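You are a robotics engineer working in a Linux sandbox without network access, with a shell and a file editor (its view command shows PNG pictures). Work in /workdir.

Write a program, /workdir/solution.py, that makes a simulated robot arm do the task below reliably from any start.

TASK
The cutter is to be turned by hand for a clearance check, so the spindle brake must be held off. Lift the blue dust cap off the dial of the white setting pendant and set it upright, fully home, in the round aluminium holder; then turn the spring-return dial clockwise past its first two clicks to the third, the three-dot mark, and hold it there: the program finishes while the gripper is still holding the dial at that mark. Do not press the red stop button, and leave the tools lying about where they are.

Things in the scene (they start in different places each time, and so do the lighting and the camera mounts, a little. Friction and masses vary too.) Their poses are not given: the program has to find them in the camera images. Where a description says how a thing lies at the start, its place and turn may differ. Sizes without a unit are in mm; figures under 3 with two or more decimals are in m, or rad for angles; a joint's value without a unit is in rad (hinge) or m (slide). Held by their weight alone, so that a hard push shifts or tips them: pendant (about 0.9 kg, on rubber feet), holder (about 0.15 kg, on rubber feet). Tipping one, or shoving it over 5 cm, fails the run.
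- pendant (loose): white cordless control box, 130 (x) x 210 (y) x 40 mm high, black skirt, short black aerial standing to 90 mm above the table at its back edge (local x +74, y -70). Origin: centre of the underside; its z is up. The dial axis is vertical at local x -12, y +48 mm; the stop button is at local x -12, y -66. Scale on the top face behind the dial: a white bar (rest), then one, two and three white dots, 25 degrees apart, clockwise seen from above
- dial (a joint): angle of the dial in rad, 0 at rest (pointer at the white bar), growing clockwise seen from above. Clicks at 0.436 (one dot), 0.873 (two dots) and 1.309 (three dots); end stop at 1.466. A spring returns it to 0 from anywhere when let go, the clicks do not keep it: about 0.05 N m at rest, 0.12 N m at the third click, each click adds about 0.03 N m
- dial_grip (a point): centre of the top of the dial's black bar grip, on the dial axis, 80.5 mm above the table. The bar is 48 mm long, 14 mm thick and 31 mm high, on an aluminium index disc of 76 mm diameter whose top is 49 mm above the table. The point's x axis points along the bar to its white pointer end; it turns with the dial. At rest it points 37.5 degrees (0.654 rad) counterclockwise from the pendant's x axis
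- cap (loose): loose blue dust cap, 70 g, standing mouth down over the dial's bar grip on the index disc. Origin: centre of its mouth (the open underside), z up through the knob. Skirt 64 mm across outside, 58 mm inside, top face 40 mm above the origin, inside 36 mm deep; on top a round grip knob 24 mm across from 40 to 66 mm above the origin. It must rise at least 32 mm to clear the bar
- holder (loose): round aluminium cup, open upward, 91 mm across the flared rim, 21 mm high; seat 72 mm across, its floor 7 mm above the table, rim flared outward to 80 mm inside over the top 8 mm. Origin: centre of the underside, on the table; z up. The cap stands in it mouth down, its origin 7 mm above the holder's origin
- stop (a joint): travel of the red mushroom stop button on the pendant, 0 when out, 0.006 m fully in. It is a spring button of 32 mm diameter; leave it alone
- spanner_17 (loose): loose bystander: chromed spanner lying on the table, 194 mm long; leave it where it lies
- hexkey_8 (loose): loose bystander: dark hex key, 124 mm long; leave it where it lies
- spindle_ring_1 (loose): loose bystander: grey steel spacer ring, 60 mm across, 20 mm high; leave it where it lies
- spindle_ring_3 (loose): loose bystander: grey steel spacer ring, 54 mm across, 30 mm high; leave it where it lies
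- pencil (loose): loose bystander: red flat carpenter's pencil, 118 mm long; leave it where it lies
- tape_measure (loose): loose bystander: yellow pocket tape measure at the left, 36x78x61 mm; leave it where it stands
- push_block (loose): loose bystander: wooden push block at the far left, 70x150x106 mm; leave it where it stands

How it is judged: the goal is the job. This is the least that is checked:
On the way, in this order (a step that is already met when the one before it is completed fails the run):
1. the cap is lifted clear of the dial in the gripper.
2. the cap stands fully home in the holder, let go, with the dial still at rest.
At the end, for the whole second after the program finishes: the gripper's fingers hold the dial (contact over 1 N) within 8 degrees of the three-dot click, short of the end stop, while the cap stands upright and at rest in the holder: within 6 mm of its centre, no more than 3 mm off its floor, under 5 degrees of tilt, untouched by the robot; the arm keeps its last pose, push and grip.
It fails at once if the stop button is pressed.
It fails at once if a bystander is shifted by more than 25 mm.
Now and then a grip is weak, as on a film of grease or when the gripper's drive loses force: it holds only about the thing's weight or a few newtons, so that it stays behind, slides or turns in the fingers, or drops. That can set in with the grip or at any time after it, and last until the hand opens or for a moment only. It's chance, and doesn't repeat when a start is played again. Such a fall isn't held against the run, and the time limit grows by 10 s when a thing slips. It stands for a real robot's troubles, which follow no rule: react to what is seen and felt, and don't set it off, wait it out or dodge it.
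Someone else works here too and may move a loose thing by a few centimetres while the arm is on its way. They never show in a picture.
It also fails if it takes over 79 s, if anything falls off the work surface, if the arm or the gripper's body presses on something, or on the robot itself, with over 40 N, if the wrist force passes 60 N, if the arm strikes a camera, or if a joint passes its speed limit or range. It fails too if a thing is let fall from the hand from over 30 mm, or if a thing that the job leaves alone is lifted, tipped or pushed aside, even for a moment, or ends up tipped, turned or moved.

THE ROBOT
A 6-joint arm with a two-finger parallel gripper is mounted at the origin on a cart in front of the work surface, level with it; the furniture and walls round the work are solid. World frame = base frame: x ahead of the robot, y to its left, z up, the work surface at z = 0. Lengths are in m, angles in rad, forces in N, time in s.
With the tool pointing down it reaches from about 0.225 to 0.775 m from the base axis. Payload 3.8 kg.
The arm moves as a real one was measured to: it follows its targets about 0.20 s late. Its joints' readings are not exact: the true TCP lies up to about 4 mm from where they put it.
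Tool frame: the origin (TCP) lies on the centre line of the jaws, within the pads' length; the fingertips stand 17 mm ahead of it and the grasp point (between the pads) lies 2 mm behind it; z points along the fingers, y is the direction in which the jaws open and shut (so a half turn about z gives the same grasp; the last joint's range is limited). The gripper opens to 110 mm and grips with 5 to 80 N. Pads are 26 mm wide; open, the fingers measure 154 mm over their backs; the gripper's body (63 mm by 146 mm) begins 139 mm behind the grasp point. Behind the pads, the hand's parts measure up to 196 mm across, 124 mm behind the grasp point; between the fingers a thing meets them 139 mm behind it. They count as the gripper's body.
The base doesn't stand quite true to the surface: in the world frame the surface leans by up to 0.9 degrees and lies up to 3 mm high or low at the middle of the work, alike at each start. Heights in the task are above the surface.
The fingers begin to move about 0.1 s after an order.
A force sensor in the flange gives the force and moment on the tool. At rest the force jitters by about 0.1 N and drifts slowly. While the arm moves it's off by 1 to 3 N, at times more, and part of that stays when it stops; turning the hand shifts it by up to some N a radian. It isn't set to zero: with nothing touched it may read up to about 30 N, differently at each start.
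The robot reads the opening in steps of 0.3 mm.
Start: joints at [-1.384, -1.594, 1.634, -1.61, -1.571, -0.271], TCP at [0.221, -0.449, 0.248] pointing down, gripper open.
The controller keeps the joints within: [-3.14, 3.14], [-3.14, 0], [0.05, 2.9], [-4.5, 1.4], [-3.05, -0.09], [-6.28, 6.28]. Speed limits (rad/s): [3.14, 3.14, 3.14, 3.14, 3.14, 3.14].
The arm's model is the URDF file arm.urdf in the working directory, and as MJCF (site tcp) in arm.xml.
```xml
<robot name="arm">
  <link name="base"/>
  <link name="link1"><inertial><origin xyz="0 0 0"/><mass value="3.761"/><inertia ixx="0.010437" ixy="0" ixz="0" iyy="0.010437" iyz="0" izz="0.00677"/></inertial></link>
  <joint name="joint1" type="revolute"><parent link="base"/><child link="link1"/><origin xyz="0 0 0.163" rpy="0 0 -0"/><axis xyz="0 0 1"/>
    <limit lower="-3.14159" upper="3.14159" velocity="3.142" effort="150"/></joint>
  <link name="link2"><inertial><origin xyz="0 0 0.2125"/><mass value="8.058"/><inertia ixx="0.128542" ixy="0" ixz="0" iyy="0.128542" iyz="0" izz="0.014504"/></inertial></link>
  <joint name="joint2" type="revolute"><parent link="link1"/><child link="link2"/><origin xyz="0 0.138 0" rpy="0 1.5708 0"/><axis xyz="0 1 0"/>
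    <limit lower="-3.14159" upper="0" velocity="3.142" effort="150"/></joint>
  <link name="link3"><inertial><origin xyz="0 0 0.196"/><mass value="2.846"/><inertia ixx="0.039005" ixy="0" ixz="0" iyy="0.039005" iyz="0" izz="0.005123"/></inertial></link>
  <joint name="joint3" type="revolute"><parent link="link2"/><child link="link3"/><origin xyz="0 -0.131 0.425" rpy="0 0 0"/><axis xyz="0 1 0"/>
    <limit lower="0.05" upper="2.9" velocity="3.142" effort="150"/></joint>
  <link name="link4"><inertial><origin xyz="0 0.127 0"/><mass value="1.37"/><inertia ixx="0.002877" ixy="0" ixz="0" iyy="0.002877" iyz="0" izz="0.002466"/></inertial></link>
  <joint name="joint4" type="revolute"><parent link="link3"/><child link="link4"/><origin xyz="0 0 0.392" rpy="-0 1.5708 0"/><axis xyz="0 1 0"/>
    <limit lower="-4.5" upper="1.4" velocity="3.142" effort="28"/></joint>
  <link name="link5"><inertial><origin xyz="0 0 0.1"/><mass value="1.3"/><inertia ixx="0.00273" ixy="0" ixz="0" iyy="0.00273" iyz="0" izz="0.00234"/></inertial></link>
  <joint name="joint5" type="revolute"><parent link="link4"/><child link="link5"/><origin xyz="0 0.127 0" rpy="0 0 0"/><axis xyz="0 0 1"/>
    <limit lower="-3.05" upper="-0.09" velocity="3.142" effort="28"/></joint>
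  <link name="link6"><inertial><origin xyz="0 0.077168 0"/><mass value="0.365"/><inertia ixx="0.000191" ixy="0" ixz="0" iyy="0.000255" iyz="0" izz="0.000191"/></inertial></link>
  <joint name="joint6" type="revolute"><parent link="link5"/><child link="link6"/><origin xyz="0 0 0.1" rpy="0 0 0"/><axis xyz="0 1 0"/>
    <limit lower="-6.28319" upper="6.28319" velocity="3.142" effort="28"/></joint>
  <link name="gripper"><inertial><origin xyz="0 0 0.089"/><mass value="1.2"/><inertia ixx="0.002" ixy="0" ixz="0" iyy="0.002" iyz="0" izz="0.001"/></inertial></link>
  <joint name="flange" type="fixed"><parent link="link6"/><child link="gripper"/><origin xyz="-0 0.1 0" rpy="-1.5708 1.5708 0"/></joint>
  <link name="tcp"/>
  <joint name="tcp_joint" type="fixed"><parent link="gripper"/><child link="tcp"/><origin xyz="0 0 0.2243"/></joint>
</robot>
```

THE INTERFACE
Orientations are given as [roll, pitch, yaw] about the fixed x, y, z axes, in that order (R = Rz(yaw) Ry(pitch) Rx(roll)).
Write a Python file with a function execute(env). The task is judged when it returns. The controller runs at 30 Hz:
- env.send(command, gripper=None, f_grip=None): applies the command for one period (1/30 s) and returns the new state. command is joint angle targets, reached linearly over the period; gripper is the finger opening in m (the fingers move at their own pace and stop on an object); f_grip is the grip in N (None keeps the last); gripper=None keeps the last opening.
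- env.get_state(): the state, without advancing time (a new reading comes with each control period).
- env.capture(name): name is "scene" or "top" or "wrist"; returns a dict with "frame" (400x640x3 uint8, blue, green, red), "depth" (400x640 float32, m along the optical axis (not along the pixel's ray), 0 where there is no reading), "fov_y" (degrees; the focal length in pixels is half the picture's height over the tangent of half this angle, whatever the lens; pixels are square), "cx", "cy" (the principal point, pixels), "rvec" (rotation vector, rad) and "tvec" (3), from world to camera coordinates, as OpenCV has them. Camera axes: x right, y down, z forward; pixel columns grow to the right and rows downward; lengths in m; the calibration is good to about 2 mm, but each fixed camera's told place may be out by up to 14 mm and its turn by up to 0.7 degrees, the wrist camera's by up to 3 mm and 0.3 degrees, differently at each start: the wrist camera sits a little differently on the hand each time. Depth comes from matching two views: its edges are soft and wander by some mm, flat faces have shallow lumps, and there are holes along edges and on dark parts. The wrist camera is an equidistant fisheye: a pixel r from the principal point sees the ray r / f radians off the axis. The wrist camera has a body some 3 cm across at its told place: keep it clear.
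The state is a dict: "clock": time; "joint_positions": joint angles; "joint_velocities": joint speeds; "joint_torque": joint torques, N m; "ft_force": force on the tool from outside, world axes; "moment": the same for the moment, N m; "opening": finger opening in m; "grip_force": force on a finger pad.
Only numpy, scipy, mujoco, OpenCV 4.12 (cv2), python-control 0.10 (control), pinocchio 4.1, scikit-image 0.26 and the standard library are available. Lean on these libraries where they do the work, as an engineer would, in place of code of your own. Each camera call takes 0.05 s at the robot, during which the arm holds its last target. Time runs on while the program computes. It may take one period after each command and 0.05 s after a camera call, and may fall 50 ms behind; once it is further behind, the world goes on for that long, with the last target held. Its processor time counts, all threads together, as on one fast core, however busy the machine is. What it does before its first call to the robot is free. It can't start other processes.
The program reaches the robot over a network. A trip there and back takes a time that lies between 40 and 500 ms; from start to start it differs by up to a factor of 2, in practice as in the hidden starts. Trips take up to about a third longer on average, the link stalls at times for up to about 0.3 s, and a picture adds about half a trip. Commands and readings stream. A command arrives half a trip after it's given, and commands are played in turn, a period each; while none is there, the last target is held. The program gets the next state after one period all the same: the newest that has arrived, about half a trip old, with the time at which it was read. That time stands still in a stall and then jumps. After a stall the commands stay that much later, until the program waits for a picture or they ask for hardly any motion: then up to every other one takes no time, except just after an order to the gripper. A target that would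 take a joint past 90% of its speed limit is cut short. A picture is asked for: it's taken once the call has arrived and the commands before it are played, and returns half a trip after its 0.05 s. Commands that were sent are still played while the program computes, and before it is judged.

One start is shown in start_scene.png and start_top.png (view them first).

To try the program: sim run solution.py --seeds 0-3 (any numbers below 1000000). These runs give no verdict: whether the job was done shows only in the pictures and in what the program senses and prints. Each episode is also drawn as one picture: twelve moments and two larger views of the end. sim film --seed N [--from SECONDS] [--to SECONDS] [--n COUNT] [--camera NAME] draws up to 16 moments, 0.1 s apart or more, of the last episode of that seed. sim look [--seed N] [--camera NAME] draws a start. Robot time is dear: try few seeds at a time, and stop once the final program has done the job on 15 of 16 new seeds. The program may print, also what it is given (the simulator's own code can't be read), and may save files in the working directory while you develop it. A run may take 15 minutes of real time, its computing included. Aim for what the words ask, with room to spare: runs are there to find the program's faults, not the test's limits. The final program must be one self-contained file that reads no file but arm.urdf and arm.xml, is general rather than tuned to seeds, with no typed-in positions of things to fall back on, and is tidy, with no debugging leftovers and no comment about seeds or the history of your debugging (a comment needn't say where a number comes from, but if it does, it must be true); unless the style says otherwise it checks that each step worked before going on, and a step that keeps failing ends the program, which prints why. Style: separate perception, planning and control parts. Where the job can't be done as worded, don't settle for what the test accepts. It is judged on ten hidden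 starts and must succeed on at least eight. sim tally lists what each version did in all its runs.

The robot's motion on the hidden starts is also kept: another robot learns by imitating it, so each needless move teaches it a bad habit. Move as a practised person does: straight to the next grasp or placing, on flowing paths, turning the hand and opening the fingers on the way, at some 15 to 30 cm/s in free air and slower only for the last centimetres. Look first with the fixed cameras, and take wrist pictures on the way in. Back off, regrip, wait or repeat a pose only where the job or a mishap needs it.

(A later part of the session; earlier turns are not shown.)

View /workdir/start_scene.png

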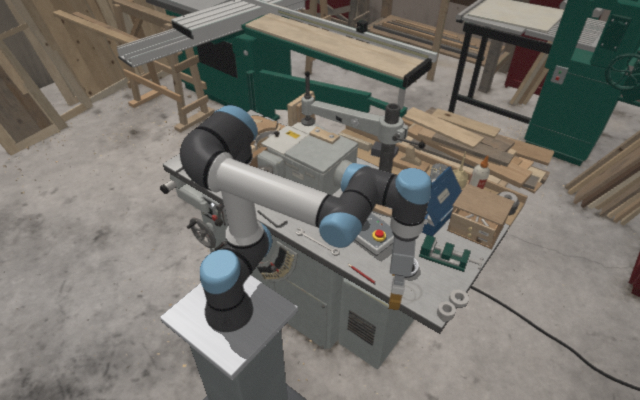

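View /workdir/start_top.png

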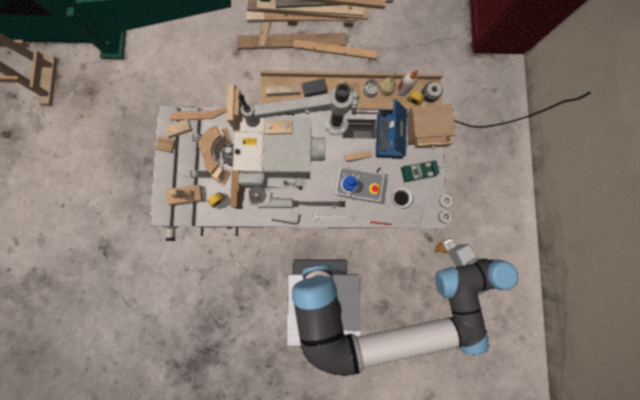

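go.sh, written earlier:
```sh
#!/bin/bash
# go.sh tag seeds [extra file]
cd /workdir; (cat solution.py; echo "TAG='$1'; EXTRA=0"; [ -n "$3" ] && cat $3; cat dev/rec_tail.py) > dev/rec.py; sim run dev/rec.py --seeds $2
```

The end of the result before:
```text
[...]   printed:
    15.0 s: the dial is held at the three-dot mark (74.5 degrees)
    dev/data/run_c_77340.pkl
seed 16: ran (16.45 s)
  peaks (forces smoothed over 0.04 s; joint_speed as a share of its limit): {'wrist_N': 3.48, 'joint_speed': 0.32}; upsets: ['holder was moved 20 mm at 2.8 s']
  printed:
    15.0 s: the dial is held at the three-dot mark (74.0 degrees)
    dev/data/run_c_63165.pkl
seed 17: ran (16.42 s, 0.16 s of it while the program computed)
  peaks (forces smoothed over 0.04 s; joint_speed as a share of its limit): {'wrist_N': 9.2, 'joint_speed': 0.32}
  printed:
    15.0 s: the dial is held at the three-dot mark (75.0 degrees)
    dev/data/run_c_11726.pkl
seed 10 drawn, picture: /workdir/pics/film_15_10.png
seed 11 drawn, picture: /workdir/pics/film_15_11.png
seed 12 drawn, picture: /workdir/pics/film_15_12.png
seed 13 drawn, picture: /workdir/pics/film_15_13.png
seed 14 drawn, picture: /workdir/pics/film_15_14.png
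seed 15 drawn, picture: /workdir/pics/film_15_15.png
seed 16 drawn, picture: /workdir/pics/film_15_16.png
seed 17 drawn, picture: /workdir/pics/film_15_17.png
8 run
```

```bash
cd /workdir; python dev/off.py dev/data/run_c_* | sed 's/array//g' | cut -c1-200; python dev/trace.py dev/data/run_c_53148.pkl 7.5 16 5
cat > dev/an6.py <<'E'
import sys;sys.path.insert(0,'dev')
from off import *
for fn in sys.argv[1:]:
    log,W,arm,cam,d,h=load(fn)
    v=cam.view(W[-2][2]);d=find_dial(v,d.p if 0 else v.hand.p*[1,1,0]+[0,0,.052],.08);v2=cam.view(W[-1][2]);c=fit_hub(v2,d.p)
    print(fn,(cam.mount.p-cam.told_mount.p)*1e3,'hub in tool at end',None if c is None else v2.hand.local(c)*1e3)
E
python dev/an6.py dev/data/run_[bc]*
```

```text
dev/data/run_c_11726.pkl top [ 535.8 -136.8   49. ] 25.7 [ 477. -423.    0.] mount [ -71.7   21.3 -204.1] [-0.8 -1.8  0. ]
 0.6 op 110.5 cap (([ 554.8, -149.6,   53.1]), 1.3, ([120.6, 431.5, 195. ])) H [ 494.3 -432.2    5.3] bar None [25.7  nan]
 3.0 op 51.8 cap (([ 555.4, -148.6,   55.2]), 0.9, ([-12.7,   5. , 118. ])) H False bar None [24.  1.]
 6.8 op 21.1 cap (([ 724.1, -319.6,   35.4]), 91.7, ([-250.7,    1.3,  137.5])) H [ 495.  -431.5    6.1] bar None [24.  0.]
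 8.9 op 49.4 cap (([ 495.5, -431.7,   13.5]), 0.8, ([-0.6, -0.4, 63.1])) H [ 495.  -430.8    6.3] bar [ 555.5 -148.8   54.6] [25.  0.]
 11.2 op 51.8 cap None H False bar [ 556.2 -148.8   55.3] [24.  0.]
 15.0 op 11.9 cap (([ 726.7, -265.5,   40.9]), 90.5, ([-198. ,   58.4,   37.6])) H False bar None [24. 75.]
dev/data/run_c_36664.pkl top [ 455.8 -266.9   49. ] 17.4 [545.  -7.   0.] mount [ -71.7   21.3 -204.1] [-4.8 -0.3  0. ]
 0.7 op 110.5 cap (([ 474.8, -271.4,   49.4]), 1.5, ([ 46.7, 306. , 198.7])) H [556.  -10.4  -1.5] bar None [17.4  nan]
 2.9 op 51.8 cap (([ 477.3, -271.7,   51.4]), 1.6, ([-12.3,   3. , 118.8])) H [559.1 -10.    1. ] bar None [16.5 -7.5]
 6.9 op 21.1 cap (([555.3, -20.3, 105.8]), 1.0, ([-0.6, -1. , 63. ])) H [560.3  -9.4   2.9] bar None [16.5 -1. ]
 9.1 op 51.5 cap (([560.7,  -9.2,  10. ]), 1.0, ([-0.8, -0.7, 62.9])) H [559.2  -9.3   2.6] bar None [16.5  nan]
 11.4 op 51.8 cap (([560.2,  -9.4,   8.1]), 1.2, ([-147.7,  219.4,  121.2])) H False bar [ 476.9 -272.1   51.9] [15.5  0. ]
 15.4 op 11.9 cap None H False bar None [15.5 74.5]
dev/data/run_c_51746.pkl top [ 495.1 -223.5   49. ] 22.5 [ 601. -107.    0.] mount [ -71.7   21.3 -204.1] [-2.4  0.4  0. ]
 0.8 op 110.5 cap (([ 487. , -237.8,   52.9]), 0.1, ([ 71.4, 331.8, 195.2])) H [ 582.9 -115.     3.9] bar None [22.5  nan]
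 3.0 op 51.8 cap (([ 489.1, -236.9,   54.5]), 1.1, ([-12.4,   3.8, 118.9])) H [ 569.4 -140.4    6.6] bar None [22.  0.]
 6.3 op 21.1 cap (([ 561.8, -149.6,  111.1]), 0.6, ([-0.6, -0.7, 63.1])) H [ 570.2 -140.1    6.7] bar None [22. nan]
 8.5 op 50.5 cap (([ 570.4, -140.6,   13.6]), 1.3, ([-0.6, -1.1, 63.1])) H [ 569.6 -139.8    6.5] bar None [22. nan]
 10.4 op 51.8 cap (([ 568.9, -139.6,   13.4]), 0.9, ([-100.1,   55.2,  119.1])) H [ 569.1 -140.5    6.2] bar [ 489.  -236.4   54.6] [21.  -0.5]
 14.5 op 11.9 cap (([ 569.7, -141.4,   13.1]), 1.3, ([ 28.4, 121.8,  64.5])) H [ 568.9 -139.     5.8] bar None [21. 74.]
dev/data/run_c_53148.pkl top [ 552.6 -116.8   49. ] 38.1 [ 449. -423.    0.] mount [ -71.7   21.3 -204.1] [-3.9 -0.5  0. ]
 0.7 op 110.5 cap (([ 557.1, -134.3,   52.5]), 1.2, ([133.3, 440.4, 195.6])) H [ 449.1 -431.8    3.9] bar None [38.1  nan]
 3.3 op 51.8 cap (([ 557.8, -134.7,   53.2]), 0.7, ([-10.3,   0.8, 118.9])) H False bar None [38.1 38. ]
 7.1 op 21.1 cap (([ 452.5, -419.5,  108.5]), 0.4, ([ 0.1,  0.6, 63. ])) H [ 448.1 -429.7    3.3] bar None [38.1  nan]
 9.3 op 51.1 cap (([ 449. , -430.5,   11.2]), 0.8, ([-0.3, -0.3, 62.7])) H [ 447.6 -430.2    3.5] bar None [38.1  nan]
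 11.8 op 51.8 cap None H False bar [ 557.9 -133.8   53.1] [36.5 -0.5]
 15.8 op 11.9 cap (([ 451.1, -432.4,   10. ]), 0.9, ([-100.6, -300.2,   66.6])) H False bar None [36.5 74.5]
dev/data/run_c_55521.pkl top [549.5 -33.   49. ] 19.1 [ 461. -407.    0.] mount [ -71.7   21.3 -204.1] [-1.4 -1.7  0. ]
 0.8 op 110.5 cap (([552.1, -44.6,  56.5]), 1.0, ([215.9, 475.5, 191.6])) H [ 465.4 -424.6    8.4] bar None [19.1  nan]
 3.8 op 51.8 cap (([553.3, -43.2,  56.1]), 0.5, ([-11.3,   7.7, 120.1])) H False bar None [19.5 -4.5]
 8.2 op 20.8 cap (([ 642.6, -326.6,   37.8]), 90.7, ([-194.7,   24.5,  138. ])) H [ 467.1 -422.3    7.6] bar None [19.5  0.5]
 10.4 op 51.1 cap (([ 467.5, -422.5,   14.2]), 0.4, ([-1.1, -0.3, 63.4])) H [ 466.7 -422.6    7.1] bar [552.9 -45.3  55.6] [20.5  0. ]
 13.1 op 51.8 cap None H False bar [554.6 -43.5  55.9] [19.5  0. ]
 17.1 op 11.9 cap (([ 456.3, -433.1,   20.8]), 90.0, ([-265.9, -300.7,   58.5])) H False bar None [19.5 74.5]
dev/data/run_c_63165.pkl top [ 457.2 -256.2   49. ] 25.2 [ 589. -103.    0.] mount [ -71.7   21.3 -204.1] [-4.  -1.7  0. ]
 0.8 op 110.5 cap (([ 468.8, -251. ,   54.5]), 1.2, ([ 67.6, 309.6, 193.6])) H [588.9 -93.3   6.1] bar None [25.2  nan]
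 3.0 op 51.8 cap (([ 470.4, -250.8,   55.1]), 1.4, ([-10.4,   2.3, 119.5])) H [612.4 -93.3   7.1] bar None [24.  -8.5]
 6.7 op 20.8 cap (([ 603.5, -102.3,  111.3]), 0.8, ([-0.8, -0.5, 63.5])) H [613.1 -92.    8. ] bar None [24. nan]
 8.8 op 50.1 cap (([613. , -92.1,  14.6]), 0.9, ([-0.6, -0.4, 63.6])) H [612.9 -92.4   7.6] bar None [24. nan]
 10.9 op 51.8 cap (([612.8, -92.5,  13.8]), 1.0, ([-185.9,   83.4,  119.4])) H [613.3 -91.5   6.5] bar [ 470.5 -250.2   55.4] [23.5 -0.5]
 15.0 op 11.9 cap (([612.6, -93.5,  14.2]), 0.9, ([ 33. , 209.3,  64.2])) H False bar None [23.5 74. ]
dev/data/run_c_66981.pkl top [ 481.7 -256.6   49. ] 19.6 [ 577. -143.    0.] mount [ -71.7   21.3 -204.1] [-4.  -3.4  0. ]
 0.6 op 110.5 cap (([ 486.9, -267.7,   51.7]), 1.2, ([ 44.6, 318.4, 196.4])) H [ 579.5 -146.3    3.8] bar None [19.6  nan]
 2.8 op 51.8 cap (([ 488.4, -267.9,   51.5]), 1.6, ([-12.2,   3. , 120.9])) H [ 580.5 -146.     3.7] bar None [18.5 -4.5]
 6.2 op 21.1 cap (([ 573.3, -154.8,  108.3]), 0.6, ([-1.1, -0.6, 63.3])) H [ 581.5 -145.8    3.7] bar None [18.5  nan]
 8.4 op 50.5 cap (([ 581.8, -146.1,   10.8]), 0.5, ([-1.1, -0.8, 63.1])) H [ 581.  -146.3    3.5] bar None [18.5  nan]
 10.2 op 51.8 cap (([ 581.4, -145. ,   10.6]), 0.7, ([-117.7,   81.1,  118.9])) H [ 580.8 -145.8    3.2] bar [ 488.7 -267.9   51.8] [18.5  0. ]
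 14.2 op 11.9 cap (([ 581.2, -146.5,   10.8]), 1.3, ([ 48.9, 145. ,  63.9])) H [ 580.9 -144.5    3.7] bar None [18.5 73.5]
dev/data/run_c_77340.pkl top [ 533.1 -154.9   49. ] 16.0 [ 425. -415.    0.] mount [ -71.7   21.3 -204.1] [-2.1 -4.1  0. ]
 0.6 op 110.5 cap (([ 534.2, -167. ,   56.5]), 1.4, ([114.1, 405.4, 191.6])) H [ 423.6 -417.3    6.8] bar None [16. nan]
 3.0 op 51.8 cap (([ 535. , -166.5,   55.9]), 0.6, ([ -9.2,   4.8, 120.2])) H False bar None [16.  6.]
 6.6 op 20.8 cap (([ 428.5, -406.8,  110.8]), 0.6, ([-0.9,  0.1, 63.6])) H [ 424.3 -417.4    6.5] bar None [16.   0.5]
 8.7 op 49.8 cap (([ 424.1, -417.8,   13.4]), 0.6, ([-0.5, -0.1, 63.5])) H [ 424.2 -417.3    6.1] bar [ 534.5 -166.5   54.6] [17.  -0.5]
 11.1 op 51.8 cap None H False bar [ 536.3 -165.    55.8] [15.5 -0.5]
 15.0 op 11.9 cap (([ 425.8, -417.8,   11.5]), 0.8, ([-160.3, -223.7,   67.5])) H False bar None [15.5 74.5]
7.57 [ 448.4 -430.4  113.9] [ 448.4 -431.7  170.5] yaw -142 v 2 [ 3.8  3.1 -1.8] 0.10 21.1 25.0 
7.74 [ 448.4 -430.1   96. ] [ 448.5 -431.5  158.2] yaw -142 v 10 [ 3.8  3.1 -2.3] 0.10 21.1 25.0 
7.92 [ 448.4 -430.1   88.1] [ 448.6 -431.1  134.4] yaw -142 v 16 [ 4.3  3.7 -1.5] 0.09 21.1 25.0 
8.09 [ 448.4 -430.1   79.9] [ 448.4 -430.4  110. ] yaw -142 v 12 [ 4.1  3.5 -2.5] 0.11 21.1 25.0 
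8.25 [ 448.4 -430.1   74.3] [ 448.4 -430.1   96.2] yaw -142 v 7 [ 4.4  3.1 -2.4] 0.09 21.1 25.0 
8.42 [ 448.4 -430.1   72.9] [ 448.4 -430.1   86.7] yaw -142 v 5 [ 3.5  2.1 -1.7] 0.09 21.1 25.0 
8.59 [ 448.4 -430.1   72.9] [ 448.4 -430.    78.7] yaw -142 v 4 [ 4.   2.7 -2.3] 0.10 21.1 25.0 
8.74 [ 448.4 -430.1   72.9] [ 448.3 -430.    74.6] yaw -142 v 2 [ 4.6  2.8 -1.6] 0.09 21.1 25.0 ('ORDER', 0.052)
-- picture
9.32 [ 448.4 -430.1   73.2] [ 448.4 -430.1   72.9] yaw -142 v 0 [ 4.2  3.1 -1.3] 0.09 51.8 0.0 
9.52 [ 448.4 -430.1   85.9] [ 448.4 -430.1   72.9] yaw -142 v 0 [ 3.9  2.6 -1.1] 0.09 51.8 0.0 
9.68 [ 448.4 -430.1  112.5] [ 448.3 -430.    73.2] yaw -142 v 1 [ 4.2  3.  -1.2] 0.10 51.8 0.0 
9.85 [ 450.1 -424.8  126.4] [ 448.3 -429.9   77.8] yaw -142 v 6 [ 4.6  3.  -3.6] 0.10 51.8 0.0 
10.01 [ 459.  -398.1  127. ] [ 448.4 -430.1   94.4] yaw -142 v 13 [ 3.6  2.2 -3.8] 0.09 51.8 0.0 
10.18 [ 473.3 -355.2  127. ] [ 449.1 -428.9  116.1] yaw -142 v 9 [ 3.4  2.4 -1.8] 0.09 51.8 0.0 
10.35 [ 488. -311.  127.] [ 453.4 -415.5  124.7] yaw -142 v 15 [ 3.3  1.  -1.9] 0.09 51.8 0.0 
10.51 [ 502.7 -266.7  127. ] [ 463.7 -385.5  126.5] yaw -142 v 24 [ 3.2  1.4 -0.6] 0.08 51.8 0.0 
10.67 [ 517.5 -222.4  127. ] [ 477.  -346.4  127. ] yaw -142 v 27 [ 3.3  1.9 -1.8] 0.08 51.8 0.0 
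10.82 [ 532.2 -178.1  127. ] [ 490.2 -307.2  127.1] yaw -142 v 28 [ 5.5  2.5 -1.7] 0.09 51.8 0.0 
10.99 [ 545.5 -138.   127. ] [ 505.6 -260.9  127.1] yaw -142 v 28 [ 5.5  4.1 -1. ] 0.09 51.8 0.0 
11.18 [ 552.  -118.7  127. ] [ 521.8 -212.3  127.1] yaw -142 v 28 [4.3 2.  0.3] 0.09 51.8 0.0 
-- picture
11.81 [ 552.6 -116.9  127. ] [ 552.3 -117.9  127. ] yaw -142 v 1 [ 4.3  2.7 -1.5] 0.07 51.8 0.0 
11.97 [ 555.8 -127.   128.2] [ 552.5 -117.   127. ] yaw -142 v 0 [ 4.1  2.4 -1.7] 0.06 51.8 0.0 
12.12 [ 557.9 -133.8  119.2] [ 552.6 -117.   127. ] yaw -142 v 0 [ 3.5  2.8 -2. ] 0.08 51.8 0.0 
12.30 [ 557.9 -133.8   99.4] [ 554.4 -122.2  127.7] yaw -142 v 6 [ 4.6  3.8 -0.8] 0.10 51.8 0.0 
12.45 [ 557.9 -133.8   82.3] [ 556.9 -130.1  124.2] yaw -143 v 6 [ 4.1  2.7 -0.6] 0.10 51.8 0.0 
12.62 [ 557.9 -133.8   76.3] [ 557.8 -133.2  109.6] yaw -143 v 10 [3.4 2.8 0.3] 0.09 51.8 0.0 
12.78 [ 557.9 -133.8   76.1] [ 557.9 -133.7   94.6] yaw -143 v 9 [ 4.8  3.8 -0.4] 0.11 51.8 0.0 
12.85 [ 557.9 -133.8   76.1] [ 557.9 -133.7   89.1] yaw -143 v 8 [ 5.   3.3 -0.8] 0.09 51.8 0.0 ('ORDER', 0.0)
12.97 [ 557.9 -133.8   76.1] [ 557.8 -133.7   81.6] yaw -143 v 5 [ 3.3  3.1 -1.5] 0.09 51.8 0.0 
13.14 [ 557.9 -133.8   76.1] [ 557.8 -133.7   77.2] yaw -143 v 1 [ 3.9  3.3 -1.1] 0.09 51.8 0.0 
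13.28 [ 557.9 -133.8   76.1] [ 557.8 -133.8   76.4] yaw -144 v 0 [ 3.8  3.3 -1. ] 0.11 25.9 0.0 
13.47 [ 557.9 -133.8   76.1] [ 558.  -133.9   76.3] yaw -143 v 0 [3.7 2.7 0.2] 0.15 11.9 40.0 
13.62 [ 557.9 -133.8   76.1] [ 558.  -133.9   76.3] yaw -143 v 0 [3.6 2.8 0.5] 0.15 11.9 40.0 
13.78 [ 557.9 -133.8   76.1] [ 558.  -133.9   76.3] yaw -144 v 0 [3.7 2.8 0.6] 0.17 11.9 40.0 
13.97 [ 557.9 -133.8   76.1] [ 558.  -133.9   76.3] yaw -146 v 0 [4.5 2.  0.4] 0.18 11.9 40.0 
14.07 [ 557.9 -133.8   76.1] [ 558.  -134.    76.3] yaw -150 v 0 [ 5.1  2.  -0.6] 0.26 11.9 40.0 
14.31 [ 557.9 -133.8   76.1] [ 558.1 -134.1   76.3] yaw -162 v 0 [ 6.5 -0.2 -2.3] 0.19 11.9 40.0 
14.47 [ 557.9 -133.8   76.1] [ 558.1 -134.2   76.3] yaw -171 v 0 [ 5.5  0.3 -1.6] 0.21 11.9 40.0 
14.63 [ 557.9 -133.8   76.1] [ 558.1 -134.2   76.3] yaw -179 v 0 [ 4.9 -2.  -2.1] 0.23 11.9 40.0 
14.78 [ 557.9 -133.8   76.1] [ 558.1 -134.2   76.3] yaw 173 v 0 [ 4.7 -0.5 -1.8] 0.20 11.9 40.0 
14.94 [ 557.9 -133.8   76.1] [ 558.  -134.2   76.3] yaw 164 v 0 [ 3.9 -0.8 -0.5] 0.22 11.9 40.0 
15.13 [ 557.9 -133.8   76.1] [ 558.  -134.2   76.3] yaw 153 v 0 [ 4.5 -0.8 -1.3] 0.20 11.9 40.0 
15.29 [ 557.9 -133.8   76.1] [ 557.9 -134.2   76.3] yaw 146 v 0 [ 3.6 -0.  -1.4] 0.20 11.9 40.0 
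dev/data/run_b_15417.pkl [-1.8 -1.3  0. ] hub in tool at end [-0.3  0.1 23.2]
dev/data/run_b_32360.pkl [-0.5 -0.5  0. ] hub in tool at end [-0.2 -0.  23.1]
dev/data/run_b_80667.pkl [-2.5 -1.3  0. ] hub in tool at end [-0.4  0.  23.1]
dev/data/run_c_11726.pkl [-0.8 -1.8  0. ] hub in tool at end [-0.3 -0.2 23.1]
dev/data/run_c_36664.pkl [-4.8 -0.3  0. ] hub in tool at end [-0.7 -0.3 23. ]
dev/data/run_c_51746.pkl [-2.4  0.4  0. ] hub in tool at end [-0.  -0.1 23.1]
dev/data/run_c_53148.pkl [-3.9 -0.5  0. ] hub in tool at end [-0.2  0.2 23.1]
dev/data/run_c_55521.pkl [-1.4 -1.7  0. ] hub in tool at end [-0.2  0.1 23.1]
dev/data/run_c_63165.pkl [-4.  -1.7  0. ] hub in tool at end [-0.5  0.1 23.1]
dev/data/run_c_66981.pkl [-4.  -3.4  0. ] hub in tool at end [-0.2 -0.  23. ]
dev/data/run_c_77340.pkl [-2.1 -4.1  0. ] hub in tool at end [ 0.3  0.2 23. ]
```

```bash
cd /workdir; cat > dev/an7.py <<'E'
import sys;sys.path.insert(0,'dev')
from off import *
E=[]
for fn in sorted(glob.glob('dev/data/run_[bc]*')):
    log,W,arm,cam,d,h=load(fn);cs=[];Rs=[]
    for w in W[-2:]:
        v=cam.view(w[2]);p=v.coloured(8,22,60);p=p[(level_distance(p,np.array([.665,-.13,0]))<.1)&(p[:,2]>.008)&(p[:,2]<.04)]
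        c=max(clusters(p,.004,50),key=len);r=cv2.minAreaRect(np.ascontiguousarray(c[:,:2]));cs.append((np.array(r[0]),sorted(r[1])));Rs.append(v.hand.R.as_matrix()[:2,:2])
    e=np.linalg.solve(Rs[1]-Rs[0],cs[1][0]-cs[0][0]);print(fn,cs[0][0]*1e3,np.array(cs[0][1])*1e3,np.array(cs[1][1])*1e3,e*1e3);E.append(e)
print(np.median(E,0)*1e3)
ims=[]
for fn,j in(('c_11726',2),('c_55521',2),('c_55521',5),('c_53148',1)):
    log,W,arm,cam,d,h=load(f'dev/data/run_{fn}.pkl');v=cam.view(W[j][2]);f=v.frame.copy()
    hsv=cv2.cvtColor(f,cv2.COLOR_BGR2HSV);k=(hsv[...,0]>=108)&(hsv[...,0]<=118)&(hsv[...,1]>=115);g=f.copy();g[k]=(0,255,0);g[W[j][2]['depth']==0]=(255,0,255)
    ims.append(np.hstack([f,g]))
    blue=v.coloured(108,118,115)
    for c in clusters(blue,.008,80): print(fn,len(c),c.mean(0)*1e3,np.ptp(c,axis=0)*1e3)
cv2.imwrite('/tmp/a.png',np.vstack(ims))
E
python dev/an7.py; python dev/trace.py dev/data/run_c_53148.pkl 4.2 5.6 1
```

View /tmp/a.png

```text
dev/data/run_b_15417.pkl [ 688.8 -152.7] [ 22.6 119.3] [ 34.1 121.1] [1.6 3.1]
dev/data/run_b_32360.pkl [ 696.1 -152.2] [ 34.2 119.2] [ 33.7 119.8] [-1.1 -0.5]
dev/data/run_b_80667.pkl [ 695.2 -150.8] [ 33.2 120.8] [ 33.9 117.2] [0.1 0.4]
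dev/data/run_c_11726.pkl [ 696.6 -153.3] [ 34.1 121.2] [ 33.9 120.5] [-0.3 -1.1]
dev/data/run_c_36664.pkl [ 680.4 -156.4] [  8.2 118.3] [ 36.  121.3] [6.8 9.5]
dev/data/run_c_51746.pkl [ 692.8 -152.9] [ 30.5 120.8] [ 33.5 119.7] [-0.3  1.2]
dev/data/run_c_53148.pkl [ 695.7 -150.9] [ 33.  121.6] [ 33.3 120.5] [-1.5  0.6]
dev/data/run_c_55521.pkl [ 694.6 -151.6] [ 30.4 122.7] [31.3 97.3] [ 7.3 -4.6]
dev/data/run_c_63165.pkl [ 685.7 -181.7] [19.  71.7] [ 36.5 119.5] [24.4  1.4]
dev/data/run_c_66981.pkl [ 682.3 -154.7] [ 23.2 121. ] [ 35.5 120.7] [5.2 9.5]
dev/data/run_c_77340.pkl [ 695.3 -149.9] [ 34.9 120. ] [ 33.1 119.3] [-2.4  0.4]
[0.1 0.6]
c_11726 2864 [ 507.8 -416.5  155.2] [59.6 55.6 57.3]
c_11726 101 [ 684.1 -320.2   36.6] [ 6.  91.7 71.4]
c_55521 2899 [ 480.1 -409.3  158.2] [ 60.4  56.5 165.9]
c_55521 84 [ 681.8 -340.9   27.9] [ 7.4 50.2 46.2]
c_55521 637 [ 460.9 -396.1   39.6] [49.5 50.1 47.4]
c_53148 3115 [ 559.7 -130.8   97.2] [62.8 63.1 62.9]
c_53148 221 [ 743.3 -321.6   49.7] [139.8  96.9 166.4]
4.28 [ 557.  -134.5  116.4] [ 557.1 -134.5  130.2] yaw -142 v 9 [ 3.2  3.  -1. ] 0.08 51.8 0.0 ('ORDER', 0.0)
4.29 [ 557.  -134.5  116.4] [ 557.1 -134.5  128.7] yaw -142 v 8 [ 4.   2.4 -1.6] 0.09 51.8 0.0 
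4.31 [ 557.  -134.5  116.4] [ 557.1 -134.5  127.4] yaw -142 v 8 [ 4.3  2.5 -1.9] 0.09 51.8 0.0 
4.34 [ 557.  -134.5  116.4] [ 557.  -134.5  125. ] yaw -142 v 7 [ 4.3  3.4 -2.5] 0.10 51.8 0.0 
4.39 [ 557.  -134.5  116.4] [ 557.  -134.4  122.1] yaw -142 v 5 [ 3.9  3.6 -2.4] 0.09 51.8 0.0 
4.42 [ 557.  -134.5  116.4] [ 557.  -134.4  120.6] yaw -142 v 4 [ 4.4  3.6 -2.4] 0.10 51.8 0.0 
4.48 [ 557.  -134.5  116.4] [ 557.  -134.5  118.8] yaw -142 v 2 [ 3.8  2.9 -1.3] 0.08 51.8 0.0 
4.52 [ 557.  -134.5  116.4] [ 557.  -134.5  118.1] yaw -142 v 2 [ 4.   3.1 -0.7] 0.10 51.8 0.0 
4.53 [ 557.  -134.5  116.4] [ 557.  -134.5  117.9] yaw -142 v 1 [ 3.9  2.6 -1.2] 0.09 51.8 0.0 
4.57 [ 557.  -134.5  116.4] [ 557.  -134.5  117.4] yaw -142 v 1 [ 4.1  2.9 -0.9] 0.10 51.8 0.0 
4.60 [ 557.  -134.5  116.4] [ 557.  -134.5  117.1] yaw -142 v 1 [ 3.3  2.9 -0.6] 0.11 49.1 0.0 
4.64 [ 557.  -134.5  116.4] [ 557.  -134.5  116.9] yaw -142 v 1 [ 3.8  3.1 -1.1] 0.10 37.9 0.0 
4.67 [ 557.  -134.5  116.4] [ 557.  -134.5  116.7] yaw -142 v 0 [ 3.9  2.9 -1.3] 0.09 25.9 0.0 
4.71 [ 557.  -134.5  116.4] [ 557.  -134.5  116.6] yaw -142 v 0 [ 3.4  2.7 -0.2] 0.08 21.1 25.0 
4.74 [ 557.  -134.5  116.4] [ 557.  -134.5  116.6] yaw -142 v 0 [3.2 3.4 0.7] 0.09 21.1 25.0 
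4.78 [ 557.  -134.5  116.8] [ 557.1 -134.5  116.6] yaw -142 v 0 [3.1 3.4 1.1] 0.11 21.1 25.0 
4.80 [ 557.  -134.5  117.6] [ 557.1 -134.5  116.6] yaw -142 v 0 [2.8 3.7 1.1] 0.08 21.1 25.0 
4.83 [ 557.  -134.5  119.3] [ 557.1 -134.5  116.6] yaw -142 v 0 [3.2 3.5 1.2] 0.08 21.1 25.0 
4.87 [ 557.  -134.5  121.8] [ 557.1 -134.5  116.6] yaw -142 v 0 [2.9 3.3 1.3] 0.08 21.1 25.0 
4.91 [ 557.  -134.5  125.2] [ 557.1 -134.5  116.6] yaw -142 v 0 [2.9 3.4 1.4] 0.09 21.1 25.0 
4.94 [ 557.  -134.5  129.5] [ 557.1 -134.5  116.6] yaw -142 v 0 [3.  3.4 1.6] 0.09 21.1 25.0 
4.97 [ 557.  -134.5  134.5] [ 557.1 -134.5  116.6] yaw -142 v 0 [2.6 3.5 1.6] 0.08 21.1 25.0 
5.00 [ 557.  -134.5  140. ] [ 557.1 -134.5  116.6] yaw -142 v 0 [3.1 3.6 1.6] 0.10 21.1 25.0 
5.04 [ 557.  -134.5  145.6] [ 557.1 -134.5  116.6] yaw -142 v 0 [3.5 3.6 1.8] 0.09 21.1 25.0 
5.08 [ 557.  -134.5  151.2] [ 557.1 -134.5  116.6] yaw -142 v 0 [3.2 3.4 0.7] 0.09 21.1 25.0 
5.11 [ 557.  -134.5  156.4] [ 557.1 -134.5  116.7] yaw -142 v 0 [ 4.3  2.8 -0.1] 0.08 21.1 25.0 
5.13 [ 557.  -134.5  161. ] [ 557.  -134.5  116.8] yaw -142 v 1 [ 4.2  2.7 -1.6] 0.10 21.1 25.0 
5.17 [ 556.9 -134.8  164.8] [ 557.  -134.4  117.1] yaw -142 v 2 [ 4.7  2.9 -2.7] 0.10 21.1 25.0 
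5.21 [ 556.6 -135.6  167.7] [ 556.9 -134.4  118.1] yaw -142 v 3 [ 3.6  3.  -2.6] 0.09 21.1 25.0 
5.24 [ 556.1 -137.1  169.7] [ 556.8 -134.4  119.5] yaw -142 v 5 [ 4.3  2.3 -3. ] 0.09 21.1 25.0 
5.28 [ 555.3 -139.3  170.9] [ 556.8 -134.4  121.5] yaw -142 v 7 [ 3.6  2.4 -3.9] 0.09 21.1 25.0 
5.31 [ 554.1 -142.5  171.4] [ 556.8 -134.4  124.2] yaw -142 v 9 [ 3.6  2.7 -3.9] 0.09 21.1 25.0 
5.34 [ 552.5 -146.8  171.6] [ 556.9 -134.4  127.5] yaw -142 v 11 [ 3.9  2.5 -4.3] 0.09 21.1 25.0 
5.38 [ 550.6 -152.   171.6] [ 556.9 -134.4  131.4] yaw -142 v 12 [ 4.2  2.3 -3.7] 0.09 21.1 25.0 
5.41 [ 548.4 -158.2  171.6] [ 557.  -134.5  135.7] yaw -142 v 13 [ 3.4  2.8 -2.9] 0.11 21.1 25.0 
5.44 [ 545.8 -165.2  171.6] [ 557.1 -134.5  140.3] yaw -142 v 14 [ 2.3  0.9 -3. ] 0.10 21.1 25.0 
5.45 [ 542.9 -173.   171.6] [ 557.1 -134.5  141.5] yaw -142 v 14 [ 2.5  1.7 -2.6] 0.09 21.1 25.0 
5.48 [ 539.9 -181.4  171.6] [ 557.2 -134.6  146.1] yaw -142 v 14 [ 2.6  2.7 -3. ] 0.08 21.1 25.0 
5.52 [ 536.7 -190.   171.6] [ 557.2 -134.7  150.6] yaw -142 v 13 [ 3.9  3.2 -1.8] 0.10 21.1 25.0 
5.57 [ 533.5 -198.8  171.6] [ 557.1 -135.3  156.7] yaw -142 v 11 [ 5.6  2.9 -1.8] 0.09 21.1 25.0 
5.60 [ 530.3 -207.5  171.6] [ 556.8 -136.   160.2] yaw -142 v 10 [ 5.1  3.1 -2.4] 0.10 21.1 25.0
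```

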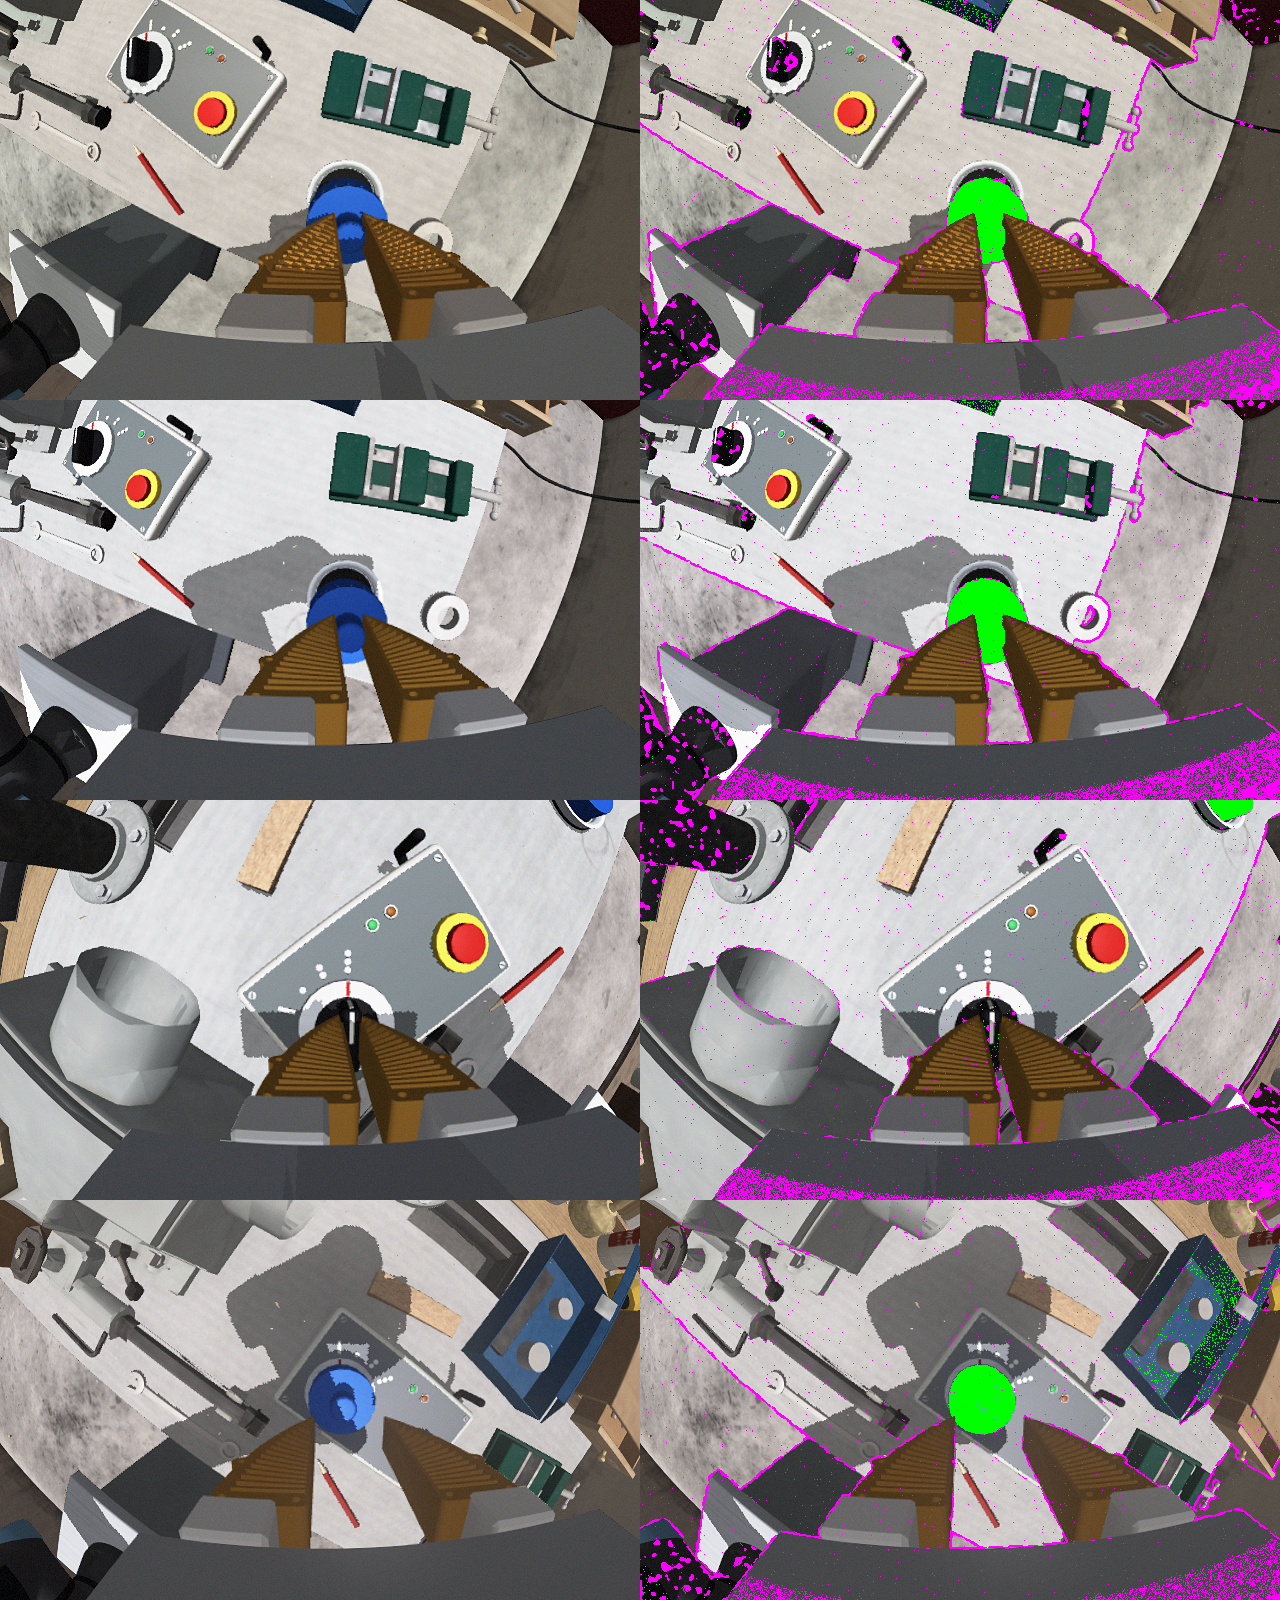

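```bash
cd /workdir; cat > dev/ed.py <<'E'
s=open('/workdir/solution.py').read()
def rep(a,b,n=1):
    global s
    assert s.count(a)==n,(a,s.count(a)); s=s.replace(a,b)
def between(a,b,new):
    global s
    i=s.index(a);j=s.index(b,i); s=s[:i]+new+s[j:]
def save(): open('/workdir/solution.py','w').write(s)
E
PYTHONPATH=dev python - <<'E'
from ed import *
between("        index = np.flatnonzero(valid)","    def around(",'''        self.index = np.flatnonzero(valid)
        self.points = world.reshape(-1, 3).take(self.index, axis=0)

    def coloured(self, low_hue, high_hue, min_saturation):
        """The points in solid patches of a colour; stray pixels are left out."""
        hue, saturation, _ = cv2.split(cv2.cvtColor(self.frame, cv2.COLOR_BGR2HSV))
        wanted = np.uint8((np.arange(256) - low_hue) % 180 <= high_hue - low_hue)
        mask = cv2.LUT(hue, wanted) & (saturation >= min_saturation)
        mask = cv2.morphologyEx(mask, cv2.MORPH_OPEN, np.ones((3, 3), np.uint8))
        return self.points[mask.ravel()[self.index] > 0]

''')
rep("view.coloured(108, 118, 115)","view.coloured(107, 118, 100)")
rep("sorted(cap_clusters(view, 80), key=distance)","sorted(cap_clusters(view, 250), key=distance)")
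rep('''        points, middle = thinned(cluster, 500), cluster.mean(axis=0)
''','''        points, middle = thinned(cluster, 500), cluster.mean(axis=0)
        if np.linalg.eigvalsh(np.cov(points.T))[0] < 0.003 ** 2:
            continue    # a flat blue face belongs to something else
''')
rep("        if agreement > 0.6:\n            return cap","        if agreement > 0.75:\n            return cap")
rep("np.median(flanks) + PAD_HALF_WIDTH","np.median(flanks) + FINGER_HALF_WIDTH")
rep("FINGERTIP, PAD_HALF_WIDTH = 0.017, 0.013\n","FINGERTIP, PAD_HALF_WIDTH = 0.017, 0.013\nFINGER_HALF_WIDTH = 0.012  # as the wrist camera sees it\n")
rep("dial_at_rest(view, self.cap.p) or self.dial","dial_at_rest(view, self.cap.p) or Dial(self.cap.p, self.dial.rest)")
save()
E
cat > dev/an8.py <<'E'
import sys;sys.path.insert(0,'dev')
from off import *
import solution as S
for fn in sorted(glob.glob('dev/data/run_[abc]*')):
    log,W,arm,cam,d,h=load(fn);out=[]
    for w in W:
        v=cam.view(w[2]);r=[]
        for c in cap_clusters(v,250):
            k=find_cap(v,Pose(c.mean(0),Rotation.identity()),.005)
            r.append('%d@%d%s'%(len(c),c[:,0].mean()*1e3,'-' if k is None else '/t%d/%.2f'%(np.degrees(k.tilt),np.mean(abs(profile_distance(k.local(c),CAP_PROFILE))<.002))))
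        out.append(','.join(r))
    v=cam.view(W[4][2]);dd=find_dial(v,v.hand.p*[1,1,0]+[0,0,.052],.08)
    b,g,r=v.sample(rings(dd.p,np.arange(.028,.036,.001),HEADINGS)).T;l=ndimage.gaussian_filter1d((np.maximum(r-g-2*abs(g-b),0)/(r+20)).mean(1),4,mode='wrap')
    print(fn[-12:],d.p[:2]*1e3,' | '.join(out),'idx %.2f bg %.3f'%(l.max(),np.percentile(l,90)))
E
python dev/an8.py
```

```text
_a_10324.pkl [ 551.6 -103.7] 1029@534/t0/0.97 | 3125@549/t0/0.99 | 2868@438/t0/0.99 | 4138@448/t1/0.99 |  idx 0.48 bg 0.001
n_a_7010.pkl [ 519.7 -168.2] 1220@519/t1/0.95 | 3039@534/t0/0.99 | 2840@609/t0/0.99 | 4257@610/t0/0.99 | 3230@604/t0/0.98 idx 0.28 bg 0.005
_b_15417.pkl [ 483.9 -289.5] 1524@488/t1/0.98 | 3055@503/t1/0.98 | 2779@570/t0/0.99,972@719- | 4161@570/t0/0.99,934@723- | 3247@564/t0/0.99,740@722/t0/0.76 | 2950@566/t1/1.00 idx 0.47 bg 0.004
_b_32360.pkl [ 500.1 -190.6] 1269@496/t1/0.96 | 3004@509/t0/0.99 | 2859@572/t0/0.99 | 4409@570/t0/0.99 | 3263@565/t1/0.99 | 2326@569- idx 0.44 bg 0.000
_b_80667.pkl [534.1 -95.4] 1000@528/t1/0.96 | 3062@540/t0/0.99 | 2829@487/t0/0.99 | 4401@466/t0/0.99 |  | 2497@471/t1/0.97 idx 0.41 bg 0.002
_c_11726.pkl [ 536.  -136.4] 1107@544/t1/0.88 | 3125@557/t0/0.99 | 2866@506/t0/0.99 | 3189@505/t0/0.99 |  | 3098@502/t0/0.97 idx 0.48 bg 0.001
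_c_36664.pkl [ 455.5 -266.9] 1523@464/t2/0.97 | 3069@479/t1/0.99 | 2875@566/t1/0.99 | 3100@571/t0/0.99 | 2805@558/t1/0.99 |  idx 0.41 bg 0.001
_c_51746.pkl [ 495.6 -225.2] 1444@477/t0/0.98 | 3049@490/t0/0.99 | 2849@572/t0/0.99 | 3152@580/t0/0.99 | 3150@568/t1/0.99 | 4314@567/t0/0.99 idx 0.41 bg 0.000
_c_53148.pkl [ 552.6 -116.8] 1087@546/t1/0.93 | 3141@558/t1/0.99 | 2829@462/t0/0.99 | 3162@457/t0/0.99 |  | 2368@459/t0/0.97 idx 0.36 bg 0.002
_c_55521.pkl [550.4 -32.9] 878@542/t0/0.90 | 3030@556/t0/0.99 | 2900@479/t0/0.99 | 3284@476/t0/0.99 |  | 633@460- idx 0.43 bg 0.001
_c_63165.pkl [ 457.  -256.6] 1488@458/t1/0.99 | 3015@472/t1/0.99,654@725- | 2899@613/t0/0.99 | 3086@622/t0/0.99,722@715/t0/0.80 | 3061@604/t0/0.98,463@733- | 3494@606/t0/0.99 idx 0.43 bg 0.003
_c_66981.pkl [ 481.9 -258. ] 1465@476/t1/0.98 | 3027@490/t1/0.99 | 2912@584/t0/0.99 | 3237@590/t0/0.99 | 3196@579/t1/0.99 | 3983@577/t1/1.00 idx 0.41 bg 0.001
_c_77340.pkl [ 529.6 -154.9] 1064@523/t1/0.96 | 3009@538/t0/0.99,315@716- | 2918@439/t0/0.99 | 3161@433/t0/0.99 |  | 3059@435/t0/0.98 idx 0.34 bg 0.001
```

```bash
cd /workdir; PYTHONPATH=dev python - <<'E'
from ed import *
rep("view.coloured(107, 118, 100)","view.coloured(108, 118, 100)")
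rep("line.max() > 0.08","line.max() > 0.05")
rep('''HOLDER_FLOOR, HOLDER_HEIGHT, HOLDER_RADIUS =''','''CAP_SHELL = np.r_[CAP_PROFILE, [(0.029, 0), (0.029, 0.036), (0, 0.036)]]
HOLDER_FLOOR, HOLDER_HEIGHT, HOLDER_RADIUS =''')
between("def find_cap(","def best_match(",'''def fit_tipped_cap(points):
    """Fit the cap, inside and out, starting from many ways that it could lie."""
    turns = [Rotation.identity(), Rotation.from_euler("y", np.pi)]
    turns += [Rotation.from_euler("yz", [tilt, k * np.pi / 3])
              for tilt in (1.2, 2.1) for k in range(6)]
    middle = points.mean(axis=0) - 0.015 * UP
    fits = [fit_profile(thinned(points, 150), CAP_SHELL, Pose(middle - R.apply(0.03 * UP), R), True)
            for R in turns]
    best = max(fits, key=lambda fit: fit[1])[0]
    return fit_profile(points, CAP_PROFILE if best.tilt < 1 else CAP_SHELL, best, True)


def find_cap(view, expected, within):
    """The cap's pose, however it lies, if it shows within some distance of a place."""
    def distance(cluster):
        return level_distance(cluster.mean(axis=0), expected.p)

    for cluster in sorted(cap_clusters(view, 250), key=distance):
        if distance(cluster) > within:
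            break
        points = thinned(cluster, 500)
        if np.linalg.eigvalsh(np.cov(points.T))[0] < 0.003 ** 2:
            continue    # a flat blue face belongs to something else
        guess = Pose(points.mean(axis=0) - CAP_FACE * expected.axis, expected.R)
        cap, agreement = fit_profile(points, CAP_PROFILE, guess, True)
        if agreement < 0.85 or cap.tilt > expected.tilt + 0.3:
            cap, agreement = fit_tipped_cap(points)
        if agreement > 0.82:
            return cap
    return None


''')
save()
E
python dev/an8.py
cat > dev/inj.py <<'E'

# ---- test faults, injected by the development wrapper only
def _inject(kind, delay):
    plain = Robot.step; st = dict(n=None, closes=0, done=False)
    def step(self, pose):
        if self.order[0] == 0.0:
            st['closes'] += 1
            if not st['done'] and st['n'] is None and (self.order[1] > 30) == (kind == 'dial'): st['n'] = 0
        if st['n'] is not None and not st['done']:
            st['n'] += 1; k = st['n'] - delay
            if self.order[0]: st['done'] = True
            elif kind == 'dial' and k == 0: self.order = (0.0, 5.0); print('INJECT weak', self.state['clock'])
            elif kind == 'cap' and k == 0: self.order = (0.026, None); print('INJECT drop', self.state['clock'])
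            elif kind == 'cap' and k == 5: self.order = (0.0, None); st['done'] = True
        plain(self, pose)
    Robot.step = step
E
(cat dev/inj.py; echo "_inject('cap',50)") > /tmp/i1.py; dev/go.sh d1 14 /tmp/i1.py
(cat dev/inj.py; echo "_inject('dial',40)") > /tmp/i2.py; dev/go.sh d2 10 /tmp/i2.py
```

```text
_a_10324.pkl [ 551.6 -103.7] 1029@534/t0/0.97 | 3125@549/t0/0.99 | 2868@438/t0/0.99 | 4138@448/t1/0.99 |  idx 0.48 bg 0.001
n_a_7010.pkl [ 519.7 -168.2] 1220@519/t1/0.95 | 3036@534/t0/0.99 | 2840@609/t0/0.99 | 4257@610/t0/0.99 | 3230@604/t0/0.98 idx 0.28 bg 0.005
_b_15417.pkl [ 483.9 -289.5] 1523@488/t1/0.99 | 3055@503/t1/0.98 | 2779@570/t0/0.99 | 4160@570/t0/0.99 | 3247@564/t0/0.99 | 2949@566/t2/1.00 idx 0.47 bg 0.004
_b_32360.pkl [ 500.1 -190.6] 1266@496/t1/0.96 | 2968@509/t0/0.99 | 2859@572/t0/0.99 | 4403@570/t0/0.99 | 3008@565/t1/0.99 | 2316@569- idx 0.44 bg 0.000
_b_80667.pkl [534.1 -95.4] 999@528/t1/0.96 | 3061@540/t0/0.99 | 2828@487/t0/0.99 | 4397@466/t0/0.99 |  | 2491@471/t1/0.97 idx 0.41 bg 0.002
_c_11726.pkl [ 536.  -136.4] 1083@544/t1/0.88 | 3125@557/t0/0.99 | 2865@506/t0/0.99 | 3186@505/t0/0.99 |  | 3005@503/t0/0.97 idx 0.48 bg 0.001
_c_36664.pkl [ 455.5 -266.9] 1523@464/t2/0.97 | 3069@479/t1/0.99 | 2875@566/t1/0.99 | 3099@571/t1/0.99 | 2803@558/t1/0.99 |  idx 0.41 bg 0.001
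_c_51746.pkl [ 495.6 -225.2] 1444@477/t0/0.98 | 3048@490/t0/0.99 | 2849@572/t0/0.99 | 3151@580/t1/0.99 | 2702@567/t1/0.98 | 4312@567/t1/1.00 idx 0.41 bg 0.000
_c_53148.pkl [ 552.6 -116.8] 1087@546/t1/0.93 | 3112@558/t0/0.99 | 2829@462/t0/0.99 | 3095@457/t0/0.99 |  | 2368@459/t0/0.97 idx 0.36 bg 0.002
_c_55521.pkl [550.4 -32.9] 873@542/t0/0.90 | 3029@556/t0/0.99 | 2900@479/t0/0.99 | 3280@476/t0/0.99 |  | 633@460/t89/0.37 idx 0.43 bg 0.001
_c_63165.pkl [ 457.  -256.6] 1488@458/t1/0.99 | 3015@472/t1/0.99 | 2899@613/t0/0.99 | 3086@622/t0/0.99 | 3061@604/t0/0.98 | 3494@606/t0/0.99 idx 0.43 bg 0.003
_c_66981.pkl [ 481.9 -258. ] 1465@476/t1/0.98 | 3027@490/t1/0.99 | 2912@584/t0/0.99 | 3234@590/t0/0.99 | 3195@579/t1/0.99 | 3976@577/t1/0.99 idx 0.41 bg 0.001
_c_77340.pkl [ 537.8 -160.1] 1064@523/t1/0.96 | 3009@538/t0/0.99 | 2918@439/t0/0.99 | 3161@433/t0/0.99 |  | 3037@435/t0/0.98 idx 0.34 bg 0.001
seed 14: stopped at 11.04 s: the force at the wrist passed 60 N (11.04 s, 0.42 s of it while the program computed)
  peaks (forces smoothed over 0.04 s; joint_speed as a share of its limit): {'wrist_N': 60.61, 'joint_speed': 0.45}
  printed:
    INJECT drop 6.0417
    6.9 s: the cap slipped out of the fingers
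    dev/data/run_d1_53148.pkl
seed 14 drawn, picture: /workdir/pics/film_16_14.png
1 run
seed 10: ran (19.46 s)
  peaks (forces smoothed over 0.04 s; joint_speed as a share of its limit): {'wrist_N': 5.46, 'joint_speed': 0.32}
  printed:
    INJECT weak 12.45
    14.4 s: the grip on the dial gave way
    18.1 s: the dial is held at the three-dot mark (74.0 degrees)
    dev/data/run_d2_66981.pkl
seed 10 drawn, picture: /workdir/pics/film_17_10.png
1 run
```

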